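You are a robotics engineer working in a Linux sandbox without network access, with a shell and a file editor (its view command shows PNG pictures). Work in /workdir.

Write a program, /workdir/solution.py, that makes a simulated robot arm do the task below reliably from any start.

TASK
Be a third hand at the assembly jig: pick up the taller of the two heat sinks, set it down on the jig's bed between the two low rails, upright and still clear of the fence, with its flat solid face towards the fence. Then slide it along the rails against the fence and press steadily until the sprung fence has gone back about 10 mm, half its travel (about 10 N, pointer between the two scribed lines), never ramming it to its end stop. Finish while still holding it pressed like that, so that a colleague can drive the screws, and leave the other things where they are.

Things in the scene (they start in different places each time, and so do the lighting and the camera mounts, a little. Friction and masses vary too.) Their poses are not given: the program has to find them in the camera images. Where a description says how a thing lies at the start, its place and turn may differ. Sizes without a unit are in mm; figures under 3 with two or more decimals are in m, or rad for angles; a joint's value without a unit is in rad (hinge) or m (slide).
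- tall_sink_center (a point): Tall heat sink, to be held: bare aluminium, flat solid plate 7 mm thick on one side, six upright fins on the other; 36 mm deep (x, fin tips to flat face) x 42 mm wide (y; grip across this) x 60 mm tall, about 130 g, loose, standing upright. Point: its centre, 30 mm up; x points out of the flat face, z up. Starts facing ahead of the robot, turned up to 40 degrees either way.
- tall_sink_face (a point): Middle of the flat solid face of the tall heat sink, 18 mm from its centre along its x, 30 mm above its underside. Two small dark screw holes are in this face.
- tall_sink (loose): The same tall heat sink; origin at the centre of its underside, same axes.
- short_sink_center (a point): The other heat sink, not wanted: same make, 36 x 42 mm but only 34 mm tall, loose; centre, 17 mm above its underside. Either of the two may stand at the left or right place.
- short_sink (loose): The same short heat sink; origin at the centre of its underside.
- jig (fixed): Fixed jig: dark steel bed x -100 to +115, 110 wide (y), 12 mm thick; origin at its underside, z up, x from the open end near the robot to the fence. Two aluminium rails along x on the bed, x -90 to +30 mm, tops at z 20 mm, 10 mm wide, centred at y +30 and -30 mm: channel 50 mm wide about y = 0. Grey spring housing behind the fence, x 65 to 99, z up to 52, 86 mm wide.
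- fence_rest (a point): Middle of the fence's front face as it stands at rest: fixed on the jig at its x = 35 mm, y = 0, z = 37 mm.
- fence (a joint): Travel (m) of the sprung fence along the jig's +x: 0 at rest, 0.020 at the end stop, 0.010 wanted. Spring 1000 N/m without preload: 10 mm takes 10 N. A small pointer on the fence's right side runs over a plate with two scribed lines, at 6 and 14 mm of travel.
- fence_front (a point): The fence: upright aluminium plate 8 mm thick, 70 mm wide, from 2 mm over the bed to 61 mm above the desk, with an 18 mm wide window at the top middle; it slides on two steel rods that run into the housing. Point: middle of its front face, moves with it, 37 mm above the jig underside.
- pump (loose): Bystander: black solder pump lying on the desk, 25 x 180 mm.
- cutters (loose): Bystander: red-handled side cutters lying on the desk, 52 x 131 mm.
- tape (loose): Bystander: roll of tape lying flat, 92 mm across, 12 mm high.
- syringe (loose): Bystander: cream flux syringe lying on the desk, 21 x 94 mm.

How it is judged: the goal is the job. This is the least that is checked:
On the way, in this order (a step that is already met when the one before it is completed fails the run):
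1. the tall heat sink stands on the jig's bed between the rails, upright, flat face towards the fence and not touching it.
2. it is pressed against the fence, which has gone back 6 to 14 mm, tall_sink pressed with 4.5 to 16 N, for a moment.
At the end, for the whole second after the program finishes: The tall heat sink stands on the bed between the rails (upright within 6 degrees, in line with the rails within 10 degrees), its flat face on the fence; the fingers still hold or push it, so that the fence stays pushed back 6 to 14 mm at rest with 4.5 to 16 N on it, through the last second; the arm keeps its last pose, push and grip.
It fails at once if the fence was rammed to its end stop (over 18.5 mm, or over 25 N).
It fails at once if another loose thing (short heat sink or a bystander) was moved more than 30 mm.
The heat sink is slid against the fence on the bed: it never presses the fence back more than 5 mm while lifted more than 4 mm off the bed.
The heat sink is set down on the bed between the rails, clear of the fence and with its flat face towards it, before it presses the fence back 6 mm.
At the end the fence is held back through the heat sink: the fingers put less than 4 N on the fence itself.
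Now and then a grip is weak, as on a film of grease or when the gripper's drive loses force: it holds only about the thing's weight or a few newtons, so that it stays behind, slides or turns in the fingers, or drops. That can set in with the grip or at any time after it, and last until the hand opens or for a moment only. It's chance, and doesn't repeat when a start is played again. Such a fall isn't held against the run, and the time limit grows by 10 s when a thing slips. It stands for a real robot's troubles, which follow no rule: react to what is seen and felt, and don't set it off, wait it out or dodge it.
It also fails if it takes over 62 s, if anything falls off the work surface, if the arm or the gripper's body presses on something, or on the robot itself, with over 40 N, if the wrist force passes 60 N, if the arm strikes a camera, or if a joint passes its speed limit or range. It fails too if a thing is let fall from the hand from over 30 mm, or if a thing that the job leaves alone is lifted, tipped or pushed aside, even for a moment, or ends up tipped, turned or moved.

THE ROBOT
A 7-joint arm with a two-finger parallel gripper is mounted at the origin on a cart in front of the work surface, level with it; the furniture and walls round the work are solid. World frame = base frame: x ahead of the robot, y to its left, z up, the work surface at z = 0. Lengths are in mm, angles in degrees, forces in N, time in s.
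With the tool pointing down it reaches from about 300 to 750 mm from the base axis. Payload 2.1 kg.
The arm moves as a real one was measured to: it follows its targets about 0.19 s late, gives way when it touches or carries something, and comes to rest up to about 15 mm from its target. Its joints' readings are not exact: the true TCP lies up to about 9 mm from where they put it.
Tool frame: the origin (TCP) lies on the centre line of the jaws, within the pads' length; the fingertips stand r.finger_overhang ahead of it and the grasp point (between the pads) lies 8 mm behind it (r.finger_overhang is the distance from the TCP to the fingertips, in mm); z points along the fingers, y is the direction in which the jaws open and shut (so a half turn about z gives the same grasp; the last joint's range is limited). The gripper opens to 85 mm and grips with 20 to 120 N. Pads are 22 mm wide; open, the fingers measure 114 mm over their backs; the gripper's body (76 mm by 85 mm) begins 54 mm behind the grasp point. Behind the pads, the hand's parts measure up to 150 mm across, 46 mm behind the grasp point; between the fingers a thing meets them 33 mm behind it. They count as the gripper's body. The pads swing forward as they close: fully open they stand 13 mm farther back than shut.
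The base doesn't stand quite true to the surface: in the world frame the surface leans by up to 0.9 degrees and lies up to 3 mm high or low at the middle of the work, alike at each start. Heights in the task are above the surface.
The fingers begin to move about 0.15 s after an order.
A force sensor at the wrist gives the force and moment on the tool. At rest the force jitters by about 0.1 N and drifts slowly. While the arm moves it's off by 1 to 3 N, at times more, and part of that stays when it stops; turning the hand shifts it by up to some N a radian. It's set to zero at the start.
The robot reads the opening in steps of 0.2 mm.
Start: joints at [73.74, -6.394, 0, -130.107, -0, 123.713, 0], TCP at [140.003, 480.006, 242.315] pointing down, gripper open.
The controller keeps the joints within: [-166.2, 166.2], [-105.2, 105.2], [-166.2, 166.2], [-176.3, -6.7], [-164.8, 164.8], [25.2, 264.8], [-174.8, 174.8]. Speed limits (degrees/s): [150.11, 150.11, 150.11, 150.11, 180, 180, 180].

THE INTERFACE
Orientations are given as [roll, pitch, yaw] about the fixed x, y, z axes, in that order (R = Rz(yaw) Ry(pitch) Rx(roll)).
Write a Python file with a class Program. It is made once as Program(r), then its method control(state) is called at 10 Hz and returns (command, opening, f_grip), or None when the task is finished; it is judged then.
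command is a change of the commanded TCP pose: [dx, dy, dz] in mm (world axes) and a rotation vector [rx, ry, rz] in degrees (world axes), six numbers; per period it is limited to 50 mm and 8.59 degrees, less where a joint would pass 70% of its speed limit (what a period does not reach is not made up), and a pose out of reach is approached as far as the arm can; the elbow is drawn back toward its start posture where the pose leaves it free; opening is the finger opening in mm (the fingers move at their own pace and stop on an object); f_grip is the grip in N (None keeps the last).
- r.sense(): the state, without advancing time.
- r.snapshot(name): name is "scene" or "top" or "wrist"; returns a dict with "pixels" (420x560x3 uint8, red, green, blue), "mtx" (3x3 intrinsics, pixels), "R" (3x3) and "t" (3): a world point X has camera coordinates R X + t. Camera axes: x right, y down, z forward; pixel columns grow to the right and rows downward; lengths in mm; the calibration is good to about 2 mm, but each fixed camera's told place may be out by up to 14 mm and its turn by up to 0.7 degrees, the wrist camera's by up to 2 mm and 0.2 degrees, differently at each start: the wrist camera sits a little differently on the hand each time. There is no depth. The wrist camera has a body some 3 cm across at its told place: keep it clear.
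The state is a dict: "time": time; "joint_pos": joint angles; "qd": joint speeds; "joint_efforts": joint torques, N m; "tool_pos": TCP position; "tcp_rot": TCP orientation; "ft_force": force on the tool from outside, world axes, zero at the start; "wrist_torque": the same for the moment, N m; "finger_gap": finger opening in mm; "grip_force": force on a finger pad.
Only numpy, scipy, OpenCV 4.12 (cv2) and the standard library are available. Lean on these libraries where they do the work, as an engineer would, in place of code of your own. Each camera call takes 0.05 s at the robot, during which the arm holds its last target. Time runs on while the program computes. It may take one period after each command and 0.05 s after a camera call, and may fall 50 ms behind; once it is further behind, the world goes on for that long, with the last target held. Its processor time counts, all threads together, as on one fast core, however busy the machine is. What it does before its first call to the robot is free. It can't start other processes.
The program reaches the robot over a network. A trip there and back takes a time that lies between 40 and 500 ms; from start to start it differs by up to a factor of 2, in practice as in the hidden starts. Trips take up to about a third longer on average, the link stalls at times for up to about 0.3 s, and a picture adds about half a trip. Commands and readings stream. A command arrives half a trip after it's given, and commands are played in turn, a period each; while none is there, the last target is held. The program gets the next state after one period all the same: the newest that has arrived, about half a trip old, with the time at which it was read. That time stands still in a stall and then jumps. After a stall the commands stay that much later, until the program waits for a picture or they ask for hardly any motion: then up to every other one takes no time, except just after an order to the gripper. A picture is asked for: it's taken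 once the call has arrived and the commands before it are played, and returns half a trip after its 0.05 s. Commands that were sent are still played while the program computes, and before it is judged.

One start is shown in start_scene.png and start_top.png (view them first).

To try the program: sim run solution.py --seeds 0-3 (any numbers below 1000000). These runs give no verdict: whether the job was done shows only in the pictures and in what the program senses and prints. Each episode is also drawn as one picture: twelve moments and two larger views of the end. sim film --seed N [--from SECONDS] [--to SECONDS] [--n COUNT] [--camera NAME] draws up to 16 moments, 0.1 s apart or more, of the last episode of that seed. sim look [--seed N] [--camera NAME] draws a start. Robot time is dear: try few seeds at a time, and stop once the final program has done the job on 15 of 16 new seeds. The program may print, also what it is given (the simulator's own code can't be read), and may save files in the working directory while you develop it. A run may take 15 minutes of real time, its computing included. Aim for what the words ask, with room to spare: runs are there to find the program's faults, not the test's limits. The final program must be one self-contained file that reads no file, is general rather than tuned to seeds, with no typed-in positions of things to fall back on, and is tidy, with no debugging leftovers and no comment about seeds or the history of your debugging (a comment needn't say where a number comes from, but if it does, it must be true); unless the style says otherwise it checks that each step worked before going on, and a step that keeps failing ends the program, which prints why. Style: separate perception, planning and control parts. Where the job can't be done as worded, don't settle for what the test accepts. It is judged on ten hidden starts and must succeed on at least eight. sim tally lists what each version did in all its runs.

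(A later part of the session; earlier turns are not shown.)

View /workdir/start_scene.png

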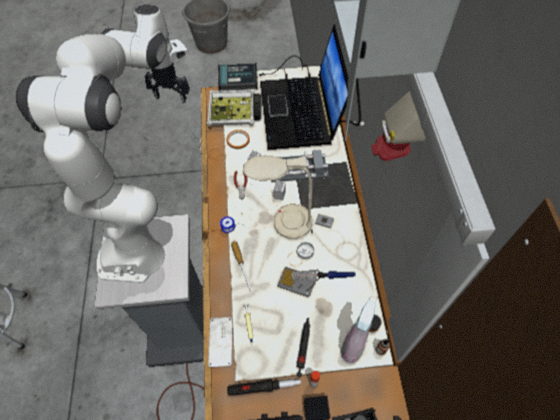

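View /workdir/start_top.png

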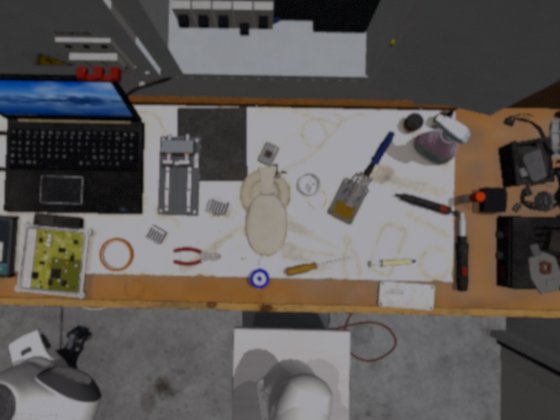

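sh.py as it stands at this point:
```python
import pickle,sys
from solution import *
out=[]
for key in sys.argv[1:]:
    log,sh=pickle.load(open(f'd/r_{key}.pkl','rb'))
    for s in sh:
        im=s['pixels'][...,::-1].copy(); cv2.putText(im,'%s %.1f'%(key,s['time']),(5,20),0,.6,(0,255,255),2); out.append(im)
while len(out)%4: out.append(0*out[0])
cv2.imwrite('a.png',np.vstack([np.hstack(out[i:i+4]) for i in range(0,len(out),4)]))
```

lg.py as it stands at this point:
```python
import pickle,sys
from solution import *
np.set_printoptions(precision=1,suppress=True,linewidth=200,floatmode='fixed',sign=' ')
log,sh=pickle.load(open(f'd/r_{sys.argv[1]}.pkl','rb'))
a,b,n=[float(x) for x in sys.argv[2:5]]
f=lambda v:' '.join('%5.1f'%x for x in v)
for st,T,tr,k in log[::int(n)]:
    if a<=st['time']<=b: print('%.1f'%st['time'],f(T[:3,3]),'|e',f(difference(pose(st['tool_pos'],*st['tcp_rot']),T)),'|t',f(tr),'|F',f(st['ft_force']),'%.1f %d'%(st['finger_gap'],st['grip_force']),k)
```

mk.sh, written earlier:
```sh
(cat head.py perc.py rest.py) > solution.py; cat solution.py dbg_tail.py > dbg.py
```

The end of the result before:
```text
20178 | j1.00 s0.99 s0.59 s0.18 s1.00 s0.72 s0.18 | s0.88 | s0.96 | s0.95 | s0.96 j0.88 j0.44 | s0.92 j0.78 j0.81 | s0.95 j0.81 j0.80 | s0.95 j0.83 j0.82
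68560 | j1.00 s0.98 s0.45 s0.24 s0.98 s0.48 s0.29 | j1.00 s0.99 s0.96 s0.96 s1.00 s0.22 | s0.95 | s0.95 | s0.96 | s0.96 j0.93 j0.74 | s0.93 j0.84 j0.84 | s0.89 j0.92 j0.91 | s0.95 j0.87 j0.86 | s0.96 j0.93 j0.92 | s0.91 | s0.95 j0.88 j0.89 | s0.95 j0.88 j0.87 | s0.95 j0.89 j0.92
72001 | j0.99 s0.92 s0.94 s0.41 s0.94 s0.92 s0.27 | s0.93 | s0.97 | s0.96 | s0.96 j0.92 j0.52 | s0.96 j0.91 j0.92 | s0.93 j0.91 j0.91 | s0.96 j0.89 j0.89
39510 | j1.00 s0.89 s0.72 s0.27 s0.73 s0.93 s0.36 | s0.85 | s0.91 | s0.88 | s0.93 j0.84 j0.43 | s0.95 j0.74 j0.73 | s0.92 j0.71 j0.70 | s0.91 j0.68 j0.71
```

```bash
cd /workdir; sim run dbg.py --seeds 3,4,7,8,9,14,27,31 > o.txt; cat o.txt | cut -c1-190 | grep -v drawn
```

```text
seed 3: ran (28.7 s, 1.19 s of it while the program computed)
  peaks (forces smoothed over 0.04 s; joint_speed as a share of its limit): {'wrist_N': 11.72, 'joint_speed': 0.15}
  printed:
    jig [612.4 232.2   2.9] [-0.5 -0.5  2.2] tall [447.3 341.6  56.3] -19.0 short [375.5 162.7  35.7]
    10.3 held True [  0.1   1.3 -30.3] [-0.6  1.1  0.1] onjig [-165.7  115.3   58. ] [ -0.2  -0.4 -21.6] F [-0.2 -0.3  0.4] gap 41.4 72
    12.1 held True [  0.1   1.3 -30.3] [-0.5  1.   0.1] onjig [-162.5  115.    92.4] [  0.2  -0.2 -21.8] F [ 0.1 -0.2 -2.1] gap 41.4 72
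    14.9 held True [ -0.    1.3 -30.4] [-0.3  0.8  0.1] onjig [-19.5   0.6  96.5] [-0.1 -0.2 -1.4] F [-0.2 -0.2 -1.9] gap 41.4 72
    19.8 held True [  0.1   1.3 -30.3] [-0.4  0.7  0.1] onjig [-19.1  -0.8  72. ] [-0.3  0.2  0.2] F [-0.5 -0.5  1.9] gap 41.4 72
    22.4 held True [  0.1   1.3 -30.3] [-0.4  1.1  0.1] onjig [11.6  1.2 72.6] [-0.  -0.5  0.1] F [-0.6 -0.1  1.9] gap 41.4 72
    26.9 held True [ -0.    1.3 -30.3] [-0.5  1.   0.1] onjig [27.2  0.1 72.5] [ 0.2  0.8 -0. ] F [-10.4  -2.3   4.7] gap 41.4 72
    Holding: fence back 9.8 mm, push 10.5 N
    log 59237
seed 4: ran (31.51 s, 1.31 s of it while the program computed)
  peaks (forces smoothed over 0.04 s; joint_speed as a share of its limit): {'wrist_N': 14.1, 'joint_speed': 0.2}
  printed:
    jig [582.6 233.    0.3] [ -0.3  -0.5 -11.9] tall [370.2 262.5  51.7] -34.0 short [420.  166.3  30.1]
    11.7 held True [ -0.2   1.3 -30.3] [-0.4  1.1 -0.2] onjig [-219.3  -11.6   58.4] [  0.   -0.5 -22.1] F [0.1 0.5 0.5] gap 41.4 71
    13.6 held True [ -0.2   1.3 -30.3] [-0.3  1.1 -0.2] onjig [-217.   -11.8   92.9] [ -0.   -0.2 -22.4] F [ 0.   0.9 -1.7] gap 41.4 71
    16.7 held True [ -0.3   1.3 -30.2] [-0.5  1.  -0.2] onjig [-18.4  -1.4  95.8] [-0.1 -0.5 -1. ] F [ 0.3  0.2 -1.8] gap 41.4 71
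    22.1 held True [ -0.3   1.3 -30.2] [-0.5  1.  -0.2] onjig [-18.1  -0.2  71.4] [ 0.2 -0.1  0.1] F [-0.7  0.4  2.6] gap 41.4 71
    24.8 held True [ -0.3   1.3 -30.2] [-0.5  1.  -0.1] onjig [13.1  2.3 72.2] [ 0.1  0.1 -0.2] F [-0.6  1.1  2.2] gap 41.4 72
    29.6 held True [ -0.4   1.3 -30.2] [-0.4  0.9 -0.2] onjig [28.2  0.4 71.8] [0.2 1.  0. ] F [-12.2   0.8   7.1] gap 41.4 72
    Holding: fence back 10.6 mm, push 11.8 N
    log 63343
seed 7: ran (28.2 s, 1.28 s of it while the program computed)
  peaks (forces smoothed over 0.04 s; joint_speed as a share of its limit): {'wrist_N': 11.24, 'joint_speed': 0.15}
  printed:
    jig [612.5 228.2   3.1] [-0.3 -0.7 -7.8] tall [470.6 340.4  57. ] 24.0 short [408.  187.8  31.1]
    10.3 held True [  1.6   1.9 -29. ] [-0.7  0.5 -0.2] onjig [-156.5   91.2   57.7] [ 0.1 -0.2 32.2] F [ 0.  -0.2  0.1] gap 41.4 72
    12.1 held True [  1.4   1.9 -29.2] [-0.4  0.4 -0.4] onjig [-154.1   91.8   92.5] [ 0.4 -0.2 32.2] F [-0.  -0.1 -1.2] gap 41.4 72
    14.8 held True [  1.4   1.9 -29.2] [-0.6  0.5 -0.2] onjig [-17.1  -1.8  98.1] [-1.3 -1.   0.4] F [-0.1 -0.4 -1.2] gap 41.4 72
    19.2 held True [  1.4   1.9 -29.2] [-0.4  0.3 -0.3] onjig [-19.    0.3  71.9] [0.4 0.3 0.3] F [-0.9 -0.4  2.4] gap 41.4 72
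    21.8 held True [  1.5   1.9 -29.2] [-0.5  0.5 -0.3] onjig [11.5  1.4 72.4] [ 0.1 -0.5 -0.3] F [-0.7 -0.3  2.9] gap 41.4 72
    26.5 held True [  1.4   1.9 -29.1] [-0.6  0.4 -0.3] onjig [26.9  0.4 72. ] [-0.3  1.  -0. ] F [-10.6  -1.    4.3] gap 41.4 72
    Holding: fence back 9.3 mm, push 10.3 N
    log 67094
seed 8: ran (41.8 s, 1.64 s of it while the program computed)
  peaks (forces smoothed over 0.04 s; joint_speed as a share of its limit): {'wrist_N': 12.4, 'joint_speed': 0.18}
  printed:
    jig [565.4 291.5   1.3] [-0.3 -0.5  8.1] tall [327.4 280.3  54.9] 1.0 short [382.8 368.2  25.3]
    11.6 held True [ -0.6   2.2 -30.5] [-0.   0.4  0.3] onjig [-240.2   25.2   59.6] [ 0.3 -0.  -7.3] F [-0.3  0.8  0.5] gap 41.4 71
    Gripping again: the grip is weak
    14.0 held True [-0.6  2.1  5.5] [-0.2  0.5  0.2] onjig [-238.6   27.2   59.1] [ 0.3 -0.1 -7.1] F [-0.1  1.  -0.4] gap 41.8 6
    22.1 held True [  0.4   2.2 -29.1] [0.1 0.5 0.2] onjig [-238.6   27.3   59.4] [ 0.3 -0.2 -7.3] F [-0.4  0.6  2.5] gap 41.4 71
    24.1 held True [  0.4   2.2 -29.2] [0.2 0.5 0.2] onjig [-237.5   27.7   94.4] [ 0.3 -0.1 -7.4] F [-0.3  0.7 -1.1] gap 41.4 71
    27.4 held True [  0.4   2.2 -29. ] [0.1 0.2 0.2] onjig [-19.   -3.5  96.4] [-0.5 -0.5 -0.8] F [ 0.1  0.9 -1. ] gap 41.4 71
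    32.7 held True [  0.4   2.2 -29.1] [-0.1  0.1  0.3] onjig [-18.1  -0.4  71.4] [-0.1  0.2  0.1] F [-0.9  0.3  3.1] gap 41.4 71
    35.3 held True [  0.4   2.2 -29.1] [-0.2  0.3  0.3] onjig [12.7  1.9 72.1] [ 0.  -0.3 -0.1] F [-1.   0.7  3.2] gap 41.4 71
    39.8 held True [  0.3   2.2 -29.1] [-0.3  0.4  0.4] onjig [27.4 -0.3 71.4] [ 0.   0.9 -0.1] F [-10.7  -2.7   6.1] gap 41.4 72
    Holding: fence back 9.8 mm, push 10.6 N
    log 22426
seed 9: ran (28.94 s, 1.18 s of it while the program computed)
  peaks (forces smoothed over 0.04 s; joint_speed as a share of its limit): {'wrist_N': 13.98, 'joint_speed': 0.25}
  printed:
    jig [617.3 297.7   0.9] [-0.3 -0.2  7.9] tall [442.5 305.3  56.2] 42.0 short [388.8 373.8  30.3]
    9.8 held True [  2.4   0.5 -29.4] [-0.6  0.  -0.1] onjig [-173.7   34.1   58.6] [-0.1 -0.2 34.9] F [-0.6 -0.4  1.4] gap 41.4 72
    11.6 held True [  2.4   0.5 -29.4] [-0.4 -0.1 -0.1] onjig [-171.1   35.1   91.6] [ 0.2 -0.5 34.9] F [-0.2 -0.4 -1.6] gap 41.2 72
    14.3 held True [  2.3   0.5 -29.5] [-0.5  0.  -0. ] onjig [-19.6  -3.6  94.6] [-0.5 -0.9  0.4] F [-0.2 -0.3 -1.6] gap 41.2 72
    19.6 held True [  2.3   0.5 -29.5] [-0.4  0.3 -0.1] onjig [-17.5   0.   71.3] [ 0.2 -0.5 -0. ] F [-1.1 -0.8  2.1] gap 41.4 72
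    22.3 held True [  2.3   0.5 -29.5] [-0.6  0.1  0.1] onjig [15.1  1.3 72. ] [-0.2  0.3 -0.5] F [-1.5 -0.6  2.5] gap 41.4 72
    27.1 held True [  2.2   0.5 -29.5] [-0.6  0.   0.1] onjig [28.1 -0.1 71.8] [ 0.1  1.3 -0.1] F [-12.3  -3.7   6.8] gap 41.4 72
    Holding: fence back 10.3 mm, push 12.1 N
    log 75402
seed 14: ran (28.61 s, 1.26 s of it while the program computed)
  peaks (forces smoothed over 0.04 s; joint_speed as a share of its limit): {'wrist_N': 12.86, 'joint_speed': 0.18}
  printed:
    jig [592.6 281.5   2.1] [-0.2 -0.2 10.2] tall [444.  200.4  60.7] -1.0 short [418.1 359.5  30.4]
    9.8 held True [ -0.2   0.9 -29.2] [-0.2  0.9 -0.4] onjig [-164.3  -52.3   57.5] [ -0.5  -0.7 -10. ] F [-0.3  0.1  2.9] gap 41.4 72
    11.6 held True [ -0.2   0.9 -29.2] [-0.2  0.8 -0.4] onjig [-163.8  -48.5   90.6] [-4.1  0.3 -9.8] F [-0.   0.1 -1.8] gap 41.4 72
    14.1 held True [ -0.3   0.9 -29.2] [-0.4  0.5 -0.3] onjig [-19.6  -4.8  97. ] [-1.2 -0.5 -0.9] F [ 0.2  0.2 -1.8] gap 41.4 72
    19.4 held True [ -0.3   0.9 -29.2] [-0.3  0.4 -0.3] onjig [-18.5   0.3  72.2] [ 0.1  0.3 -0. ] F [-0.7 -0.4  2.3] gap 41.4 72
    22.0 held True [ -0.2   0.9 -29.2] [-0.3  0.5 -0.3] onjig [16.8  1.8 72.7] [ 0.3 -0.3  0. ] F [-0.7  0.2  2.4] gap 41.4 72
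    26.9 held True [ -0.3   0.9 -29.2] [-0.3  0.5 -0.3] onjig [27.3 -0.1 72.3] [ 0.2  0.9 -0.1] F [-11.   -2.7   6.1] gap 41.4 72
    Holding: fence back 9.7 mm, push 11.3 N
    log 85406
seed 27: ran (29.42 s, 1.03 s of it while the program computed)
  peaks (forces smoothed over 0.04 s; joint_speed as a share of its limit): {'wrist_N': 12.53, 'joint_speed': 0.15}
  printed:
    jig [621.4 298.1   0.4] [-0.4 -0.6 -5. ] tall [452.1 346.3  55.8] -9.0 short [462.5 245.2  33.4]
    10.3 held True [  0.7   0.2 -29.8] [-0.3  1.4  0.1] onjig [-175.7   32.8   58.5] [ 0.1 -0.8 -4.1] F [-0.5 -0.1  0.3] gap 41.4 71
    12.2 held True [  0.7   0.3 -29.8] [-0.   1.5  0.1] onjig [-173.3   31.9   92. ] [ 0.4 -0.4 -4.4] F [-0.4 -0.1 -1.6] gap 41.4 71
    14.8 held True [  0.6   0.2 -29.8] [-0.   1.3  0.1] onjig [-20.4  -0.6  95.6] [ 0.2 -0.3 -1.1] F [-0.2 -0.3 -1.6] gap 41.4 71
    20.6 held True [  0.6   0.2 -29.9] [-0.1  1.4  0.1] onjig [-17.8   0.2  71.7] [-0.1 -0.2 -0.1] F [-1.  -0.3  2.4] gap 41.4 71
    23.2 held True [  0.6   0.2 -29.8] [-0.2  1.3  0.2] onjig [12.5  1.4 72.1] [-0.1  0.1  0.2] F [-1.1  0.   2.6] gap 41.4 72
    27.6 held True [  0.6   0.2 -29.8] [-0.   1.1  0.1] onjig [28.1  1.  71.7] [0.1 1.3 0.1] F [-11.6  -1.2   5.9] gap 41.4 72
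    Holding: fence back 10.3 mm, push 11.0 N
    log 28169
seed 31: ran (28.94 s, 0.94 s of it while the program computed)
  peaks (forces smoothed over 0.04 s; joint_speed as a share of its limit): {'wrist_N': 12.79, 'joint_speed': 0.17}
  printed:
    jig [623.7 235.7   1.7] [-0.3 -0.5 -1. ] tall [465.6 247.9  58.9] -26.0 short [401.1 152.8  32. ]
    11.0 held True [ -0.1   0.1 -28.9] [-0.2  1.1 -0. ] onjig [-161.4   11.7   58.4] [  0.2  -0.4 -25. ] F [ 0.1 -0.3  0.2] gap 41.4 72
    12.8 held True [ -0.1   0.1 -28.9] [-0.2  1.2 -0. ] onjig [-160.1   11.3   91.5] [  0.2  -0.1 -25.3] F [ 0.  -0.4 -1.5] gap 41.4 71
    15.3 held True [ -0.2   0.  -28.9] [0.  0.9 0. ] onjig [-18.9  -0.5  96.4] [ 0.  -0.3 -1.4] F [ 0.1 -0.4 -1.2] gap 41.4 71
    20.0 held True [ -0.1   0.  -28.9] [-0.   0.9 -0.1] onjig [-19.2  -0.7  71.9] [ 0.  -0.1  0.2] F [-0.8 -0.8  2.4] gap 41.4 72
    22.6 held True [ -0.2   0.  -28.9] [-0.   0.9 -0. ] onjig [13.3  1.5 72.1] [-0.1  0.1  0. ] F [-0.9  0.   2.8] gap 41.4 72
    27.2 held True [ -0.2   0.  -28.9] [-0.1  0.8  0. ] onjig [27.8 -0.3 71.6] [-0.3  1.2 -0.1] F [-11.3  -2.3   6. ] gap 41.4 72
    Holding: fence back 10.1 mm, push 11.1 N
    log 58703
8 run
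```

```bash
cd /workdir; cat > inj_tail.py <<'E'

_Q = Program
class Program(_Q):
    left = None
    def control(s, st):
        c = super().control(st)
        if c is not None and s.left is None and s.held is not None and s.stack().startswith('bring_to'):
            d = distance(s.arm.measured, s.jig) ; d0 = distance(s.stood, s.jig)
            if COND: s.left = 2; print('inject at', st['time'], st['tool_pos'])
        if c is not None and s.left:
            s.left -= 1; return c[0], 47.0, c[2]
        return c
E
sh mk.sh
sed 's/COND/d < d0-25/' inj_tail.py | cat dbg.py - > inj1.py; sed 's/COND/d < 26/' inj_tail.py | cat dbg.py - > inj2.py
sim run inj1.py --seeds 3,4 | cut -c1-190; sim run inj2.py --seeds 7 | cut -c1-190; sim film --seed 14 --from 5 --to 14 --n 9 --camera top
```

```text
seed 3: ran (59.33 s, 3.12 s of it while the program computed)
  peaks (forces smoothed over 0.04 s; joint_speed as a share of its limit): {'wrist_N': 27.88, 'joint_speed': 0.25}
  printed:
    jig [612.4 232.2   2.9] [-0.5 -0.5  2.2] tall [447.3 341.6  56.3] -19.0 short [375.5 162.7  35.7]
    10.0 held True [  0.2   1.3 -30.1] [-0.7  0.9  0.1] onjig [-165.6  115.4   58. ] [ -0.3  -0.3 -21.5] F [ 0.1 -0.3  0.8] gap 41.4 72
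    11.8 held True [  0.2   1.3 -30.1] [-0.6  0.7  0.2] onjig [-162.   115.6   92. ] [  0.3  -0.1 -21.9] F [ 0.  -0.4 -2.1] gap 41.2 72
    inject at 13.0417 [466.8 321.1  66.6]
    Gripping again: the fingers are not on the sink's sides
    13.9 held False [  0.2   1.3 -30.1] [-0.6  0.7  0.2] onjig [-103.4   66.5   99.8] [  0.1   0.3 -12.6] F [-1.9 -0.8  3.9] gap 40.6 68
    15.7 held False [  0.2   1.3 -30.1] [-0.6  0.7  0.2] onjig [-102.3   65.4  100.2] [  0.1   0.2 -12.9] F [-0.1  0.1  1. ] gap 40.6 69
    17.9 held False [  0.2   1.3 -30.1] [-0.6  0.7  0.2] onjig [-161.1  116.6   91. ] [ -0.9   1.3 -20.8] F [-0.  -0.1 -1.8] gap 40.6 69
    Gripping again: the tall sink is not where it was expected
    37.3 held True [ -0.7   1.3 -31.1] [-0.5  0.9 -0.3] onjig [-171.6  124.9   58.1] [ -0.1  -0.3 -34.3] F [-0.1 -0.3  1.6] gap 41.4 72
    39.0 held True [ -0.2   1.4 -28.4] [-0.3 -0.1  0.2] onjig [-168.3  124.6   87.7] [  0.3   0.7 -34.9] F [ 0.  -0.4 -2.3] gap 41.2 77
    40.1 held True [ -0.1   1.4 -28.4] [-0.2 -0.2  0.1] onjig [-167.9  124.9   93. ] [  0.5   0.7 -34.9] F [-0.2 -0.3 -1.7] gap 41.2 77
    43.0 held True [ -0.3   1.3 -28.4] [-0.2 -0.2  0.1] onjig [-19.9  -1.2  97.7] [-0.7 -0.2 -1.3] F [ 0.1 -0.3 -1.9] gap 41.2 78
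    50.5 held True [ -0.2   1.3 -28.5] [ 0.1 -0.1  0.1] onjig [-19.6  -0.3  71.9] [ 0.4  0.2 -0.1] F [-0.4 -0.5  2.3] gap 41.2 78
    53.0 held True [ -0.2   1.3 -28.3] [-0.1 -0.1  0.1] onjig [11.4  1.9 72.4] [-0.1 -0.3  0. ] F [-0.3  0.2  2.2] gap 41.2 78
    57.5 held True [ -0.4   1.3 -28.4] [-0.2 -0.1  0.1] onjig [27.1 -0.6 72.2] [-0.7  0.9 -0.1] F [-10.3  -1.3   4.7] gap 41.2 78
    Holding: fence back 9.5 mm, push 10.4 N
    log 59237
seed 4: stopped at 62.00 s: out of time (62.0 s, 4.19 s of it while the program computed)
  peaks (forces smoothed over 0.04 s; joint_speed as a share of its limit): {'wrist_N': 8.14, 'joint_speed': 0.32}
  printed:
    jig [582.6 233.    0.3] [ -0.3  -0.5 -11.9] tall [370.2 262.5  51.7] -34.0 short [420.  166.3  30.1]
    Gripping again: the grip is weak
    12.4 held True [ -0.2   1.4 -30.5] [ 0.1  1.3 -0.1] onjig [-219.3  -11.6   58.5] [  0.5  -0.7 -22.2] F [0.4 0.7 0.2] gap 42.0 6
    20.9 held True [ -0.8   1.4 -30.1] [ 0.1  1.  -0.3] onjig [-219.6  -13.5   58.4] [  0.2  -0.7 -21.9] F [-0.   0.6  1.4] gap 41.4 72
    22.8 held True [ -0.8   1.4 -30.1] [ 0.2  0.9 -0.3] onjig [-217.9  -14.5   92.6] [  0.1  -0.2 -22.3] F [ 0.2  0.6 -1.6] gap 41.4 72
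    inject at 24.1917 [393.3 259.6  68.6]
    Gripping again: the fingers are not on the sink's sides
    40.6 held False [  2.9   1.4 -30.3] [0.5 0.5 0.3] onjig [-142.6    1.3   56.6] [ -0.1  -0.6 162.1] F [ 0.  -0.6  3.8] gap 41.4 72
    42.9 held False [  2.9   1.4 -30.3] [0.5 0.5 0.3] onjig [-129.2    4.1   91.2] [ -0.1  -0.2 161.7] F [ 0.9 -0.3 -1.6] gap 41.4 72
    48.6 held False [  2.9   1.4 -30.3] [0.5 0.5 0.3] onjig [-6.4  0.1 94.9] [ 0.4 -0.5  0.2] F [ 0.2  0.4 -1.9] gap 41.4 72
    57.2 held False [  2.9   1.4 -30.3] [0.5 0.5 0.3] onjig [-17.    0.3  70.5] [ 0.2 -0.1 -0.1] F [-0.5  0.3  2.5] gap 41.4 72
    60.4 held False [  2.9   1.4 -30.3] [0.5 0.5 0.3] onjig [13.6  1.7 71.2] [ 0.1 -0.2 -0.1] F [-0.6  1.   2.6] gap 41.4 72
    log 63343
seed 3 drawn, picture: /workdir/pics/film_20_3.png
seed 4 drawn, picture: /workdir/pics/film_20_4.png
2 run
seed 7: ran (33.34 s, 1.52 s of it while the program computed)
  peaks (forces smoothed over 0.04 s; joint_speed as a share of its limit): {'wrist_N': 12.77, 'joint_speed': 0.15}
  printed:
    jig [612.5 228.2   3.1] [-0.3 -0.7 -7.8] tall [470.6 340.4  57. ] 24.0 short [408.  187.8  31.1]
    10.1 held True [  1.4   1.9 -29.5] [-0.6  0.5 -0.2] onjig [-156.6   91.2   57.9] [ 0.1 -0.1 32.2] F [ 0.1 -0.3  0.2] gap 41.4 72
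    11.9 held True [  1.4   1.9 -29.5] [-0.7  0.4 -0.2] onjig [-154.    92.1   93.8] [ 0.2 -0.3 32. ] F [-0.  -0.3 -1. ] gap 41.4 72
    inject at 14.1917 [586.8 231.6  68.9]
    Gripping again: the grip is weak
    15.0 held True [ 3.9  2.  -0.7] [-0.1  0.1  0.7] onjig [-13.1  -1.1  71. ] [-0.3 -0.7 -0.2] F [-0.3 -0.5  1.7] gap 40.0 76
    23.4 held True [ -2.8   2.  -30.9] [ 0.4  0.8 -0.2] onjig [-13.4  -1.5  71.6] [ 0.2 -0.  -0.5] F [-0.1 -0.4  0.2] gap 41.4 72
    24.8 held True [ -2.7   2.  -30.8] [ 0.3  0.8 -0.2] onjig [-13.1  -1.8  71.7] [ 0.5  0.3 -0.5] F [-0.9 -0.9  3.2] gap 41.4 72
    27.1 held True [ -2.7   2.  -30.8] [ 0.1  1.  -0.2] onjig [10.9  3.2 72.3] [ 0.7 -0.5 -0.3] F [-0.7 -0.8  2. ] gap 41.4 72
    31.6 held True [ -2.8   2.  -30.8] [ 0.1  0.9 -0.1] onjig [27.7  1.  71.8] [-0.4  1.  -0. ] F [-11.3   0.2   6.1] gap 41.4 72
    Holding: fence back 10.0 mm, push 11.0 N
    log 67094
seed 7 drawn, picture: /workdir/pics/film_21_7.png
1 run
picture: /workdir/pics/part_0_14.png
```

```bash
cd /workdir; python3 sh.py 59237; cp a.png b.png; python3 sh.py 63343; python3 lg.py 59237 12.8 30 4
```

View /workdir/b.png

View /workdir/a.png

View /workdir/pics/part_0_14.png

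```text
13.1 522.3 284.2  65.7 |e -47.3  29.9   2.9   0.6  -0.6  -7.1 |t   0.0   0.0   6.0   0.0   0.0   0.0 |F   0.1  -0.1  -1.8 41.2 71 bring_to/move
13.5 501.6 294.5  70.1 |e  10.8  -6.9   1.1  -0.0  -0.1   1.5 |t   0.0   0.0   0.0   0.0   0.0   0.0 |F  -1.5  -0.7  -2.1 47.0 0 let_go/wait
13.9 509.0 292.8  71.0 |e   0.6  -0.7   0.7  -0.1  -0.0   0.1 |t   0.0   0.0   6.0   0.0   0.0   0.0 |F  -0.9  -0.3   3.5 40.6 68 let_go/put_down/bring_to/move
14.9 505.4 297.1  66.8 |e   0.2  -0.0   4.4  -0.3  -0.3  -0.2 |t   0.0   0.0   6.0   0.0   0.0   0.0 |F   0.2  -0.6   3.6 40.6 68 let_go/put_down/bring_to/wait
15.5 505.4 297.1  66.8 |e   1.3  -1.0   4.8  -0.3  -0.3  -0.3 |t   0.0   0.0   6.0   0.0   0.0   0.0 |F  -0.1   0.0   1.1 40.6 68 let_go/put_down/bring_to/wait
16.7 484.2 313.7  66.1 |e  22.4 -17.5   5.5  -0.3  -0.3   2.7 |t   0.0   0.0   6.0   0.0   0.0   0.0 |F  -0.2  -0.7   1.2 40.6 68 let_go/put_down/bring_to/move
17.1 450.0 340.5  65.0 |e  42.2 -32.2   2.2  -0.4   0.4   5.6 |t   0.0   0.0   6.0   0.0   0.0   0.0 |F   0.4   0.4  -1.0 40.6 68 let_go/put_down/bring_to/move
17.5 444.2 345.1  64.8 |e  10.3  -5.0  -3.6  -0.8   1.0   1.9 |t   0.0   0.0   6.0   0.0   0.0   0.0 |F  -0.3  -0.0  -2.8 40.6 68 let_go/put_down/bring_to/wait
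17.9 444.2 345.1  64.3 |e   1.5  -0.5  -2.9  -0.8   1.0   0.6 |t   0.0   0.0   0.0   0.0   0.0   0.0 |F  -0.2  -0.1  -2.1 40.6 68 let_go/put_down/bring_to/move
19.1 444.2 345.1  54.5 |e   1.4  -0.7   5.9  -0.7   0.8   0.6 |t   0.0   0.0   0.0   0.0   0.0   0.0 |F   0.2  -0.8   0.7 40.6 69 let_go/put_down/bring_to/move
19.5 444.2 345.1  42.7 |e   2.1  -0.2  17.2  -0.5   0.5   0.6 |t   0.0   0.0   0.0   0.0   0.0   0.0 |F  -0.9  -1.7   7.2 40.6 69 let_go/put_down/bring_to/move
19.9 444.2 345.1  40.8 |e   3.2   0.6  18.8  -0.2   0.1   0.6 |t   0.0   0.0   0.0   0.0   0.0   0.0 |F  -2.0  -2.1  12.5 40.6 70 let_go/put_down/bring_to/settle/wait
20.3 444.2 345.1  40.8 |e   3.4   0.8  18.8  -0.1   0.0   0.6 |t  -1.1  -0.2  -1.3   0.0  -0.0  -0.2 |F  -2.1  -2.0  12.8 40.6 70 let_go/put_down/bring_to/settle/wait
20.7 444.2 345.1  40.8 |e   3.5   0.8  18.7  -0.1  -0.0   0.5 |t  -3.3  -0.7  -3.8   0.1   0.0  -0.5 |F  -2.6  -2.3  14.4 40.6 70 let_go/put_down/bring_to/settle/wait
21.1 444.2 345.1  40.8 |e   4.0   1.1  18.5   0.1  -0.3   0.2 |t  -5.8  -1.5  -6.4   0.1   0.1  -0.7 |F  -2.5  -2.1  17.1 40.6 70 let_go/put_down/bring_to/settle/wait
21.5 444.2 345.1  40.8 |e   3.8   1.0  18.4   0.2  -0.5   0.0 |t  -8.3  -2.1  -9.0  -0.0   0.4  -0.8 |F  -2.4  -1.9  18.1 40.6 70 let_go/put_down/bring_to/settle/wait
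21.9 444.2 345.1  40.8 |e   3.6   0.9  18.4   0.3  -0.5  -0.0 |t -10.6  -2.7 -11.5  -0.2   0.8  -0.8 |F  -1.7  -1.8  19.3 40.6 70 let_go/put_down/bring_to/settle/wait
22.3 444.2 345.1  40.8 |e   3.5   0.9  18.3   0.3  -0.5  -0.0 |t -12.9  -3.3 -14.1  -0.3   1.1  -0.8 |F  -1.3  -2.0  20.5 40.6 71 let_go/put_down/bring_to/settle/wait
22.7 444.2 345.1  40.5 |e   3.4   0.9  18.5   0.3  -0.5  -0.0 |t -15.1  -3.8 -16.0  -0.5   1.4  -0.7 |F  -0.6  -2.2  22.0 40.6 71 let_go/put_down/bring_to/move
23.1 444.2 345.1  34.3 |e   3.3   0.8  24.7   0.3  -0.5  -0.0 |t -17.2  -4.4 -16.0  -0.7   1.8  -0.7 |F  -0.3  -2.3  23.0 40.6 71 let_go/put_down/bring_to/move
23.5 444.2 345.1  28.1 |e   3.1   0.8  30.7   0.2  -0.5  -0.0 |t -19.2  -4.9 -16.0  -0.8   2.1  -0.7 |F   0.4  -2.2  25.2 40.6 71 let_go/put_down/bring_to/move
23.9 447.2 345.8  58.8 |e  -0.0  -0.0  -0.0  -0.0   0.0   0.0 |t   0.0   0.0   0.0   0.0   0.0   0.0 |F   0.5  -2.5  27.9 40.6 71 let_go/fingers/wait
24.3 447.2 345.8  58.8 |e  -1.0  -0.8  -2.1  -0.1   0.2   0.0 |t   0.0   0.0   0.0   0.0   0.0   0.0 |F   0.1  -0.0  -0.3 64.0 0 let_go/fingers/wait
24.7 447.2 345.8  68.7 |e  -1.0  -0.8 -12.1  -0.1   0.2   0.0 |t   0.0   0.0   0.0   0.0   0.0   0.0 |F   0.0  -0.1  -0.0 64.0 0 let_go/move
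25.1 447.2 345.8 101.6 |e  -0.6  -0.4 -43.8  -0.1   0.1   0.0 |t   0.0   0.0   0.0   0.0   0.0   0.0 |F   0.2   0.1  -0.7 64.0 0 let_go/move
25.5 447.2 345.8 125.7 |e   2.2   1.8 -37.6   0.4  -0.5   0.0 |t   0.0   0.0   0.0   0.0   0.0   0.0 |F   0.7  -0.1   0.1 64.0 0 let_go/move
25.9 447.0 344.0 126.9 |e   1.8   3.4 -11.4   1.5  -0.6   0.3 |t   0.0   0.0   0.0   0.0   0.0   0.0 |F   0.1  -0.4   0.3 64.0 0 grasp/move
26.3 447.0 344.0 126.9 |e  -0.5   1.4  -9.5   1.0  -0.1   0.3 |t   0.0   0.0   0.0   0.0   0.0   0.0 |F   0.3  -0.3  -0.2 64.0 0 grasp/wait
27.0 446.5 345.2 117.5 |e  -0.0  -0.0   0.0  -0.0   0.0  -0.0 |t   0.0   0.0   0.0   0.0   0.0   0.0 |F   0.1  -0.2  -0.1 64.0 0 let_go/wait
27.4 445.5 344.5 116.0 |e  -0.2  -0.1  -0.5  -0.0   0.0   0.0 |t   0.0   0.0   0.0   0.0   0.0   0.0 |F   0.2  -0.1  -0.1 64.0 0 let_go/fingers/wait
27.8 445.5 344.5 116.0 |e  -0.9  -0.7  -1.7  -0.1   0.2   0.0 |t   0.0   0.0   0.0   0.0   0.0   0.0 |F  -0.0  -0.6  -0.0 64.0 0 let_go/fingers/wait
28.2 445.5 344.5 115.2 |e  -1.0  -0.8  -1.2  -0.1   0.2   0.0 |t   0.0   0.0   0.0   0.0   0.0   0.0 |F   0.1  -0.4  -0.1 64.0 0 let_go/find_again/move
28.6 448.6 344.5 138.1 |e  -4.2  -0.9 -24.4   0.1   0.2  -5.8 |t   0.0   0.0   0.0   0.0   0.0   0.0 |F   0.3  -0.2  -0.2 64.0 0 let_go/find_again/move
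29.0 455.2 344.5 187.1 |e  -7.4   1.8 -65.2   0.9   0.1 -13.8 |t   0.0   0.0   0.0   0.0   0.0   0.0 |F   0.2  -0.5  -1.2 64.0 0 let_go/find_again/move
29.4 455.5 344.5 190.0 |e   0.2   4.0 -13.6   0.9  -0.4  -3.0 |t   0.0   0.0   0.0   0.0   0.0   0.0 |F   0.2  -0.2   1.7 64.0 0 let_go/find_again/wait
```

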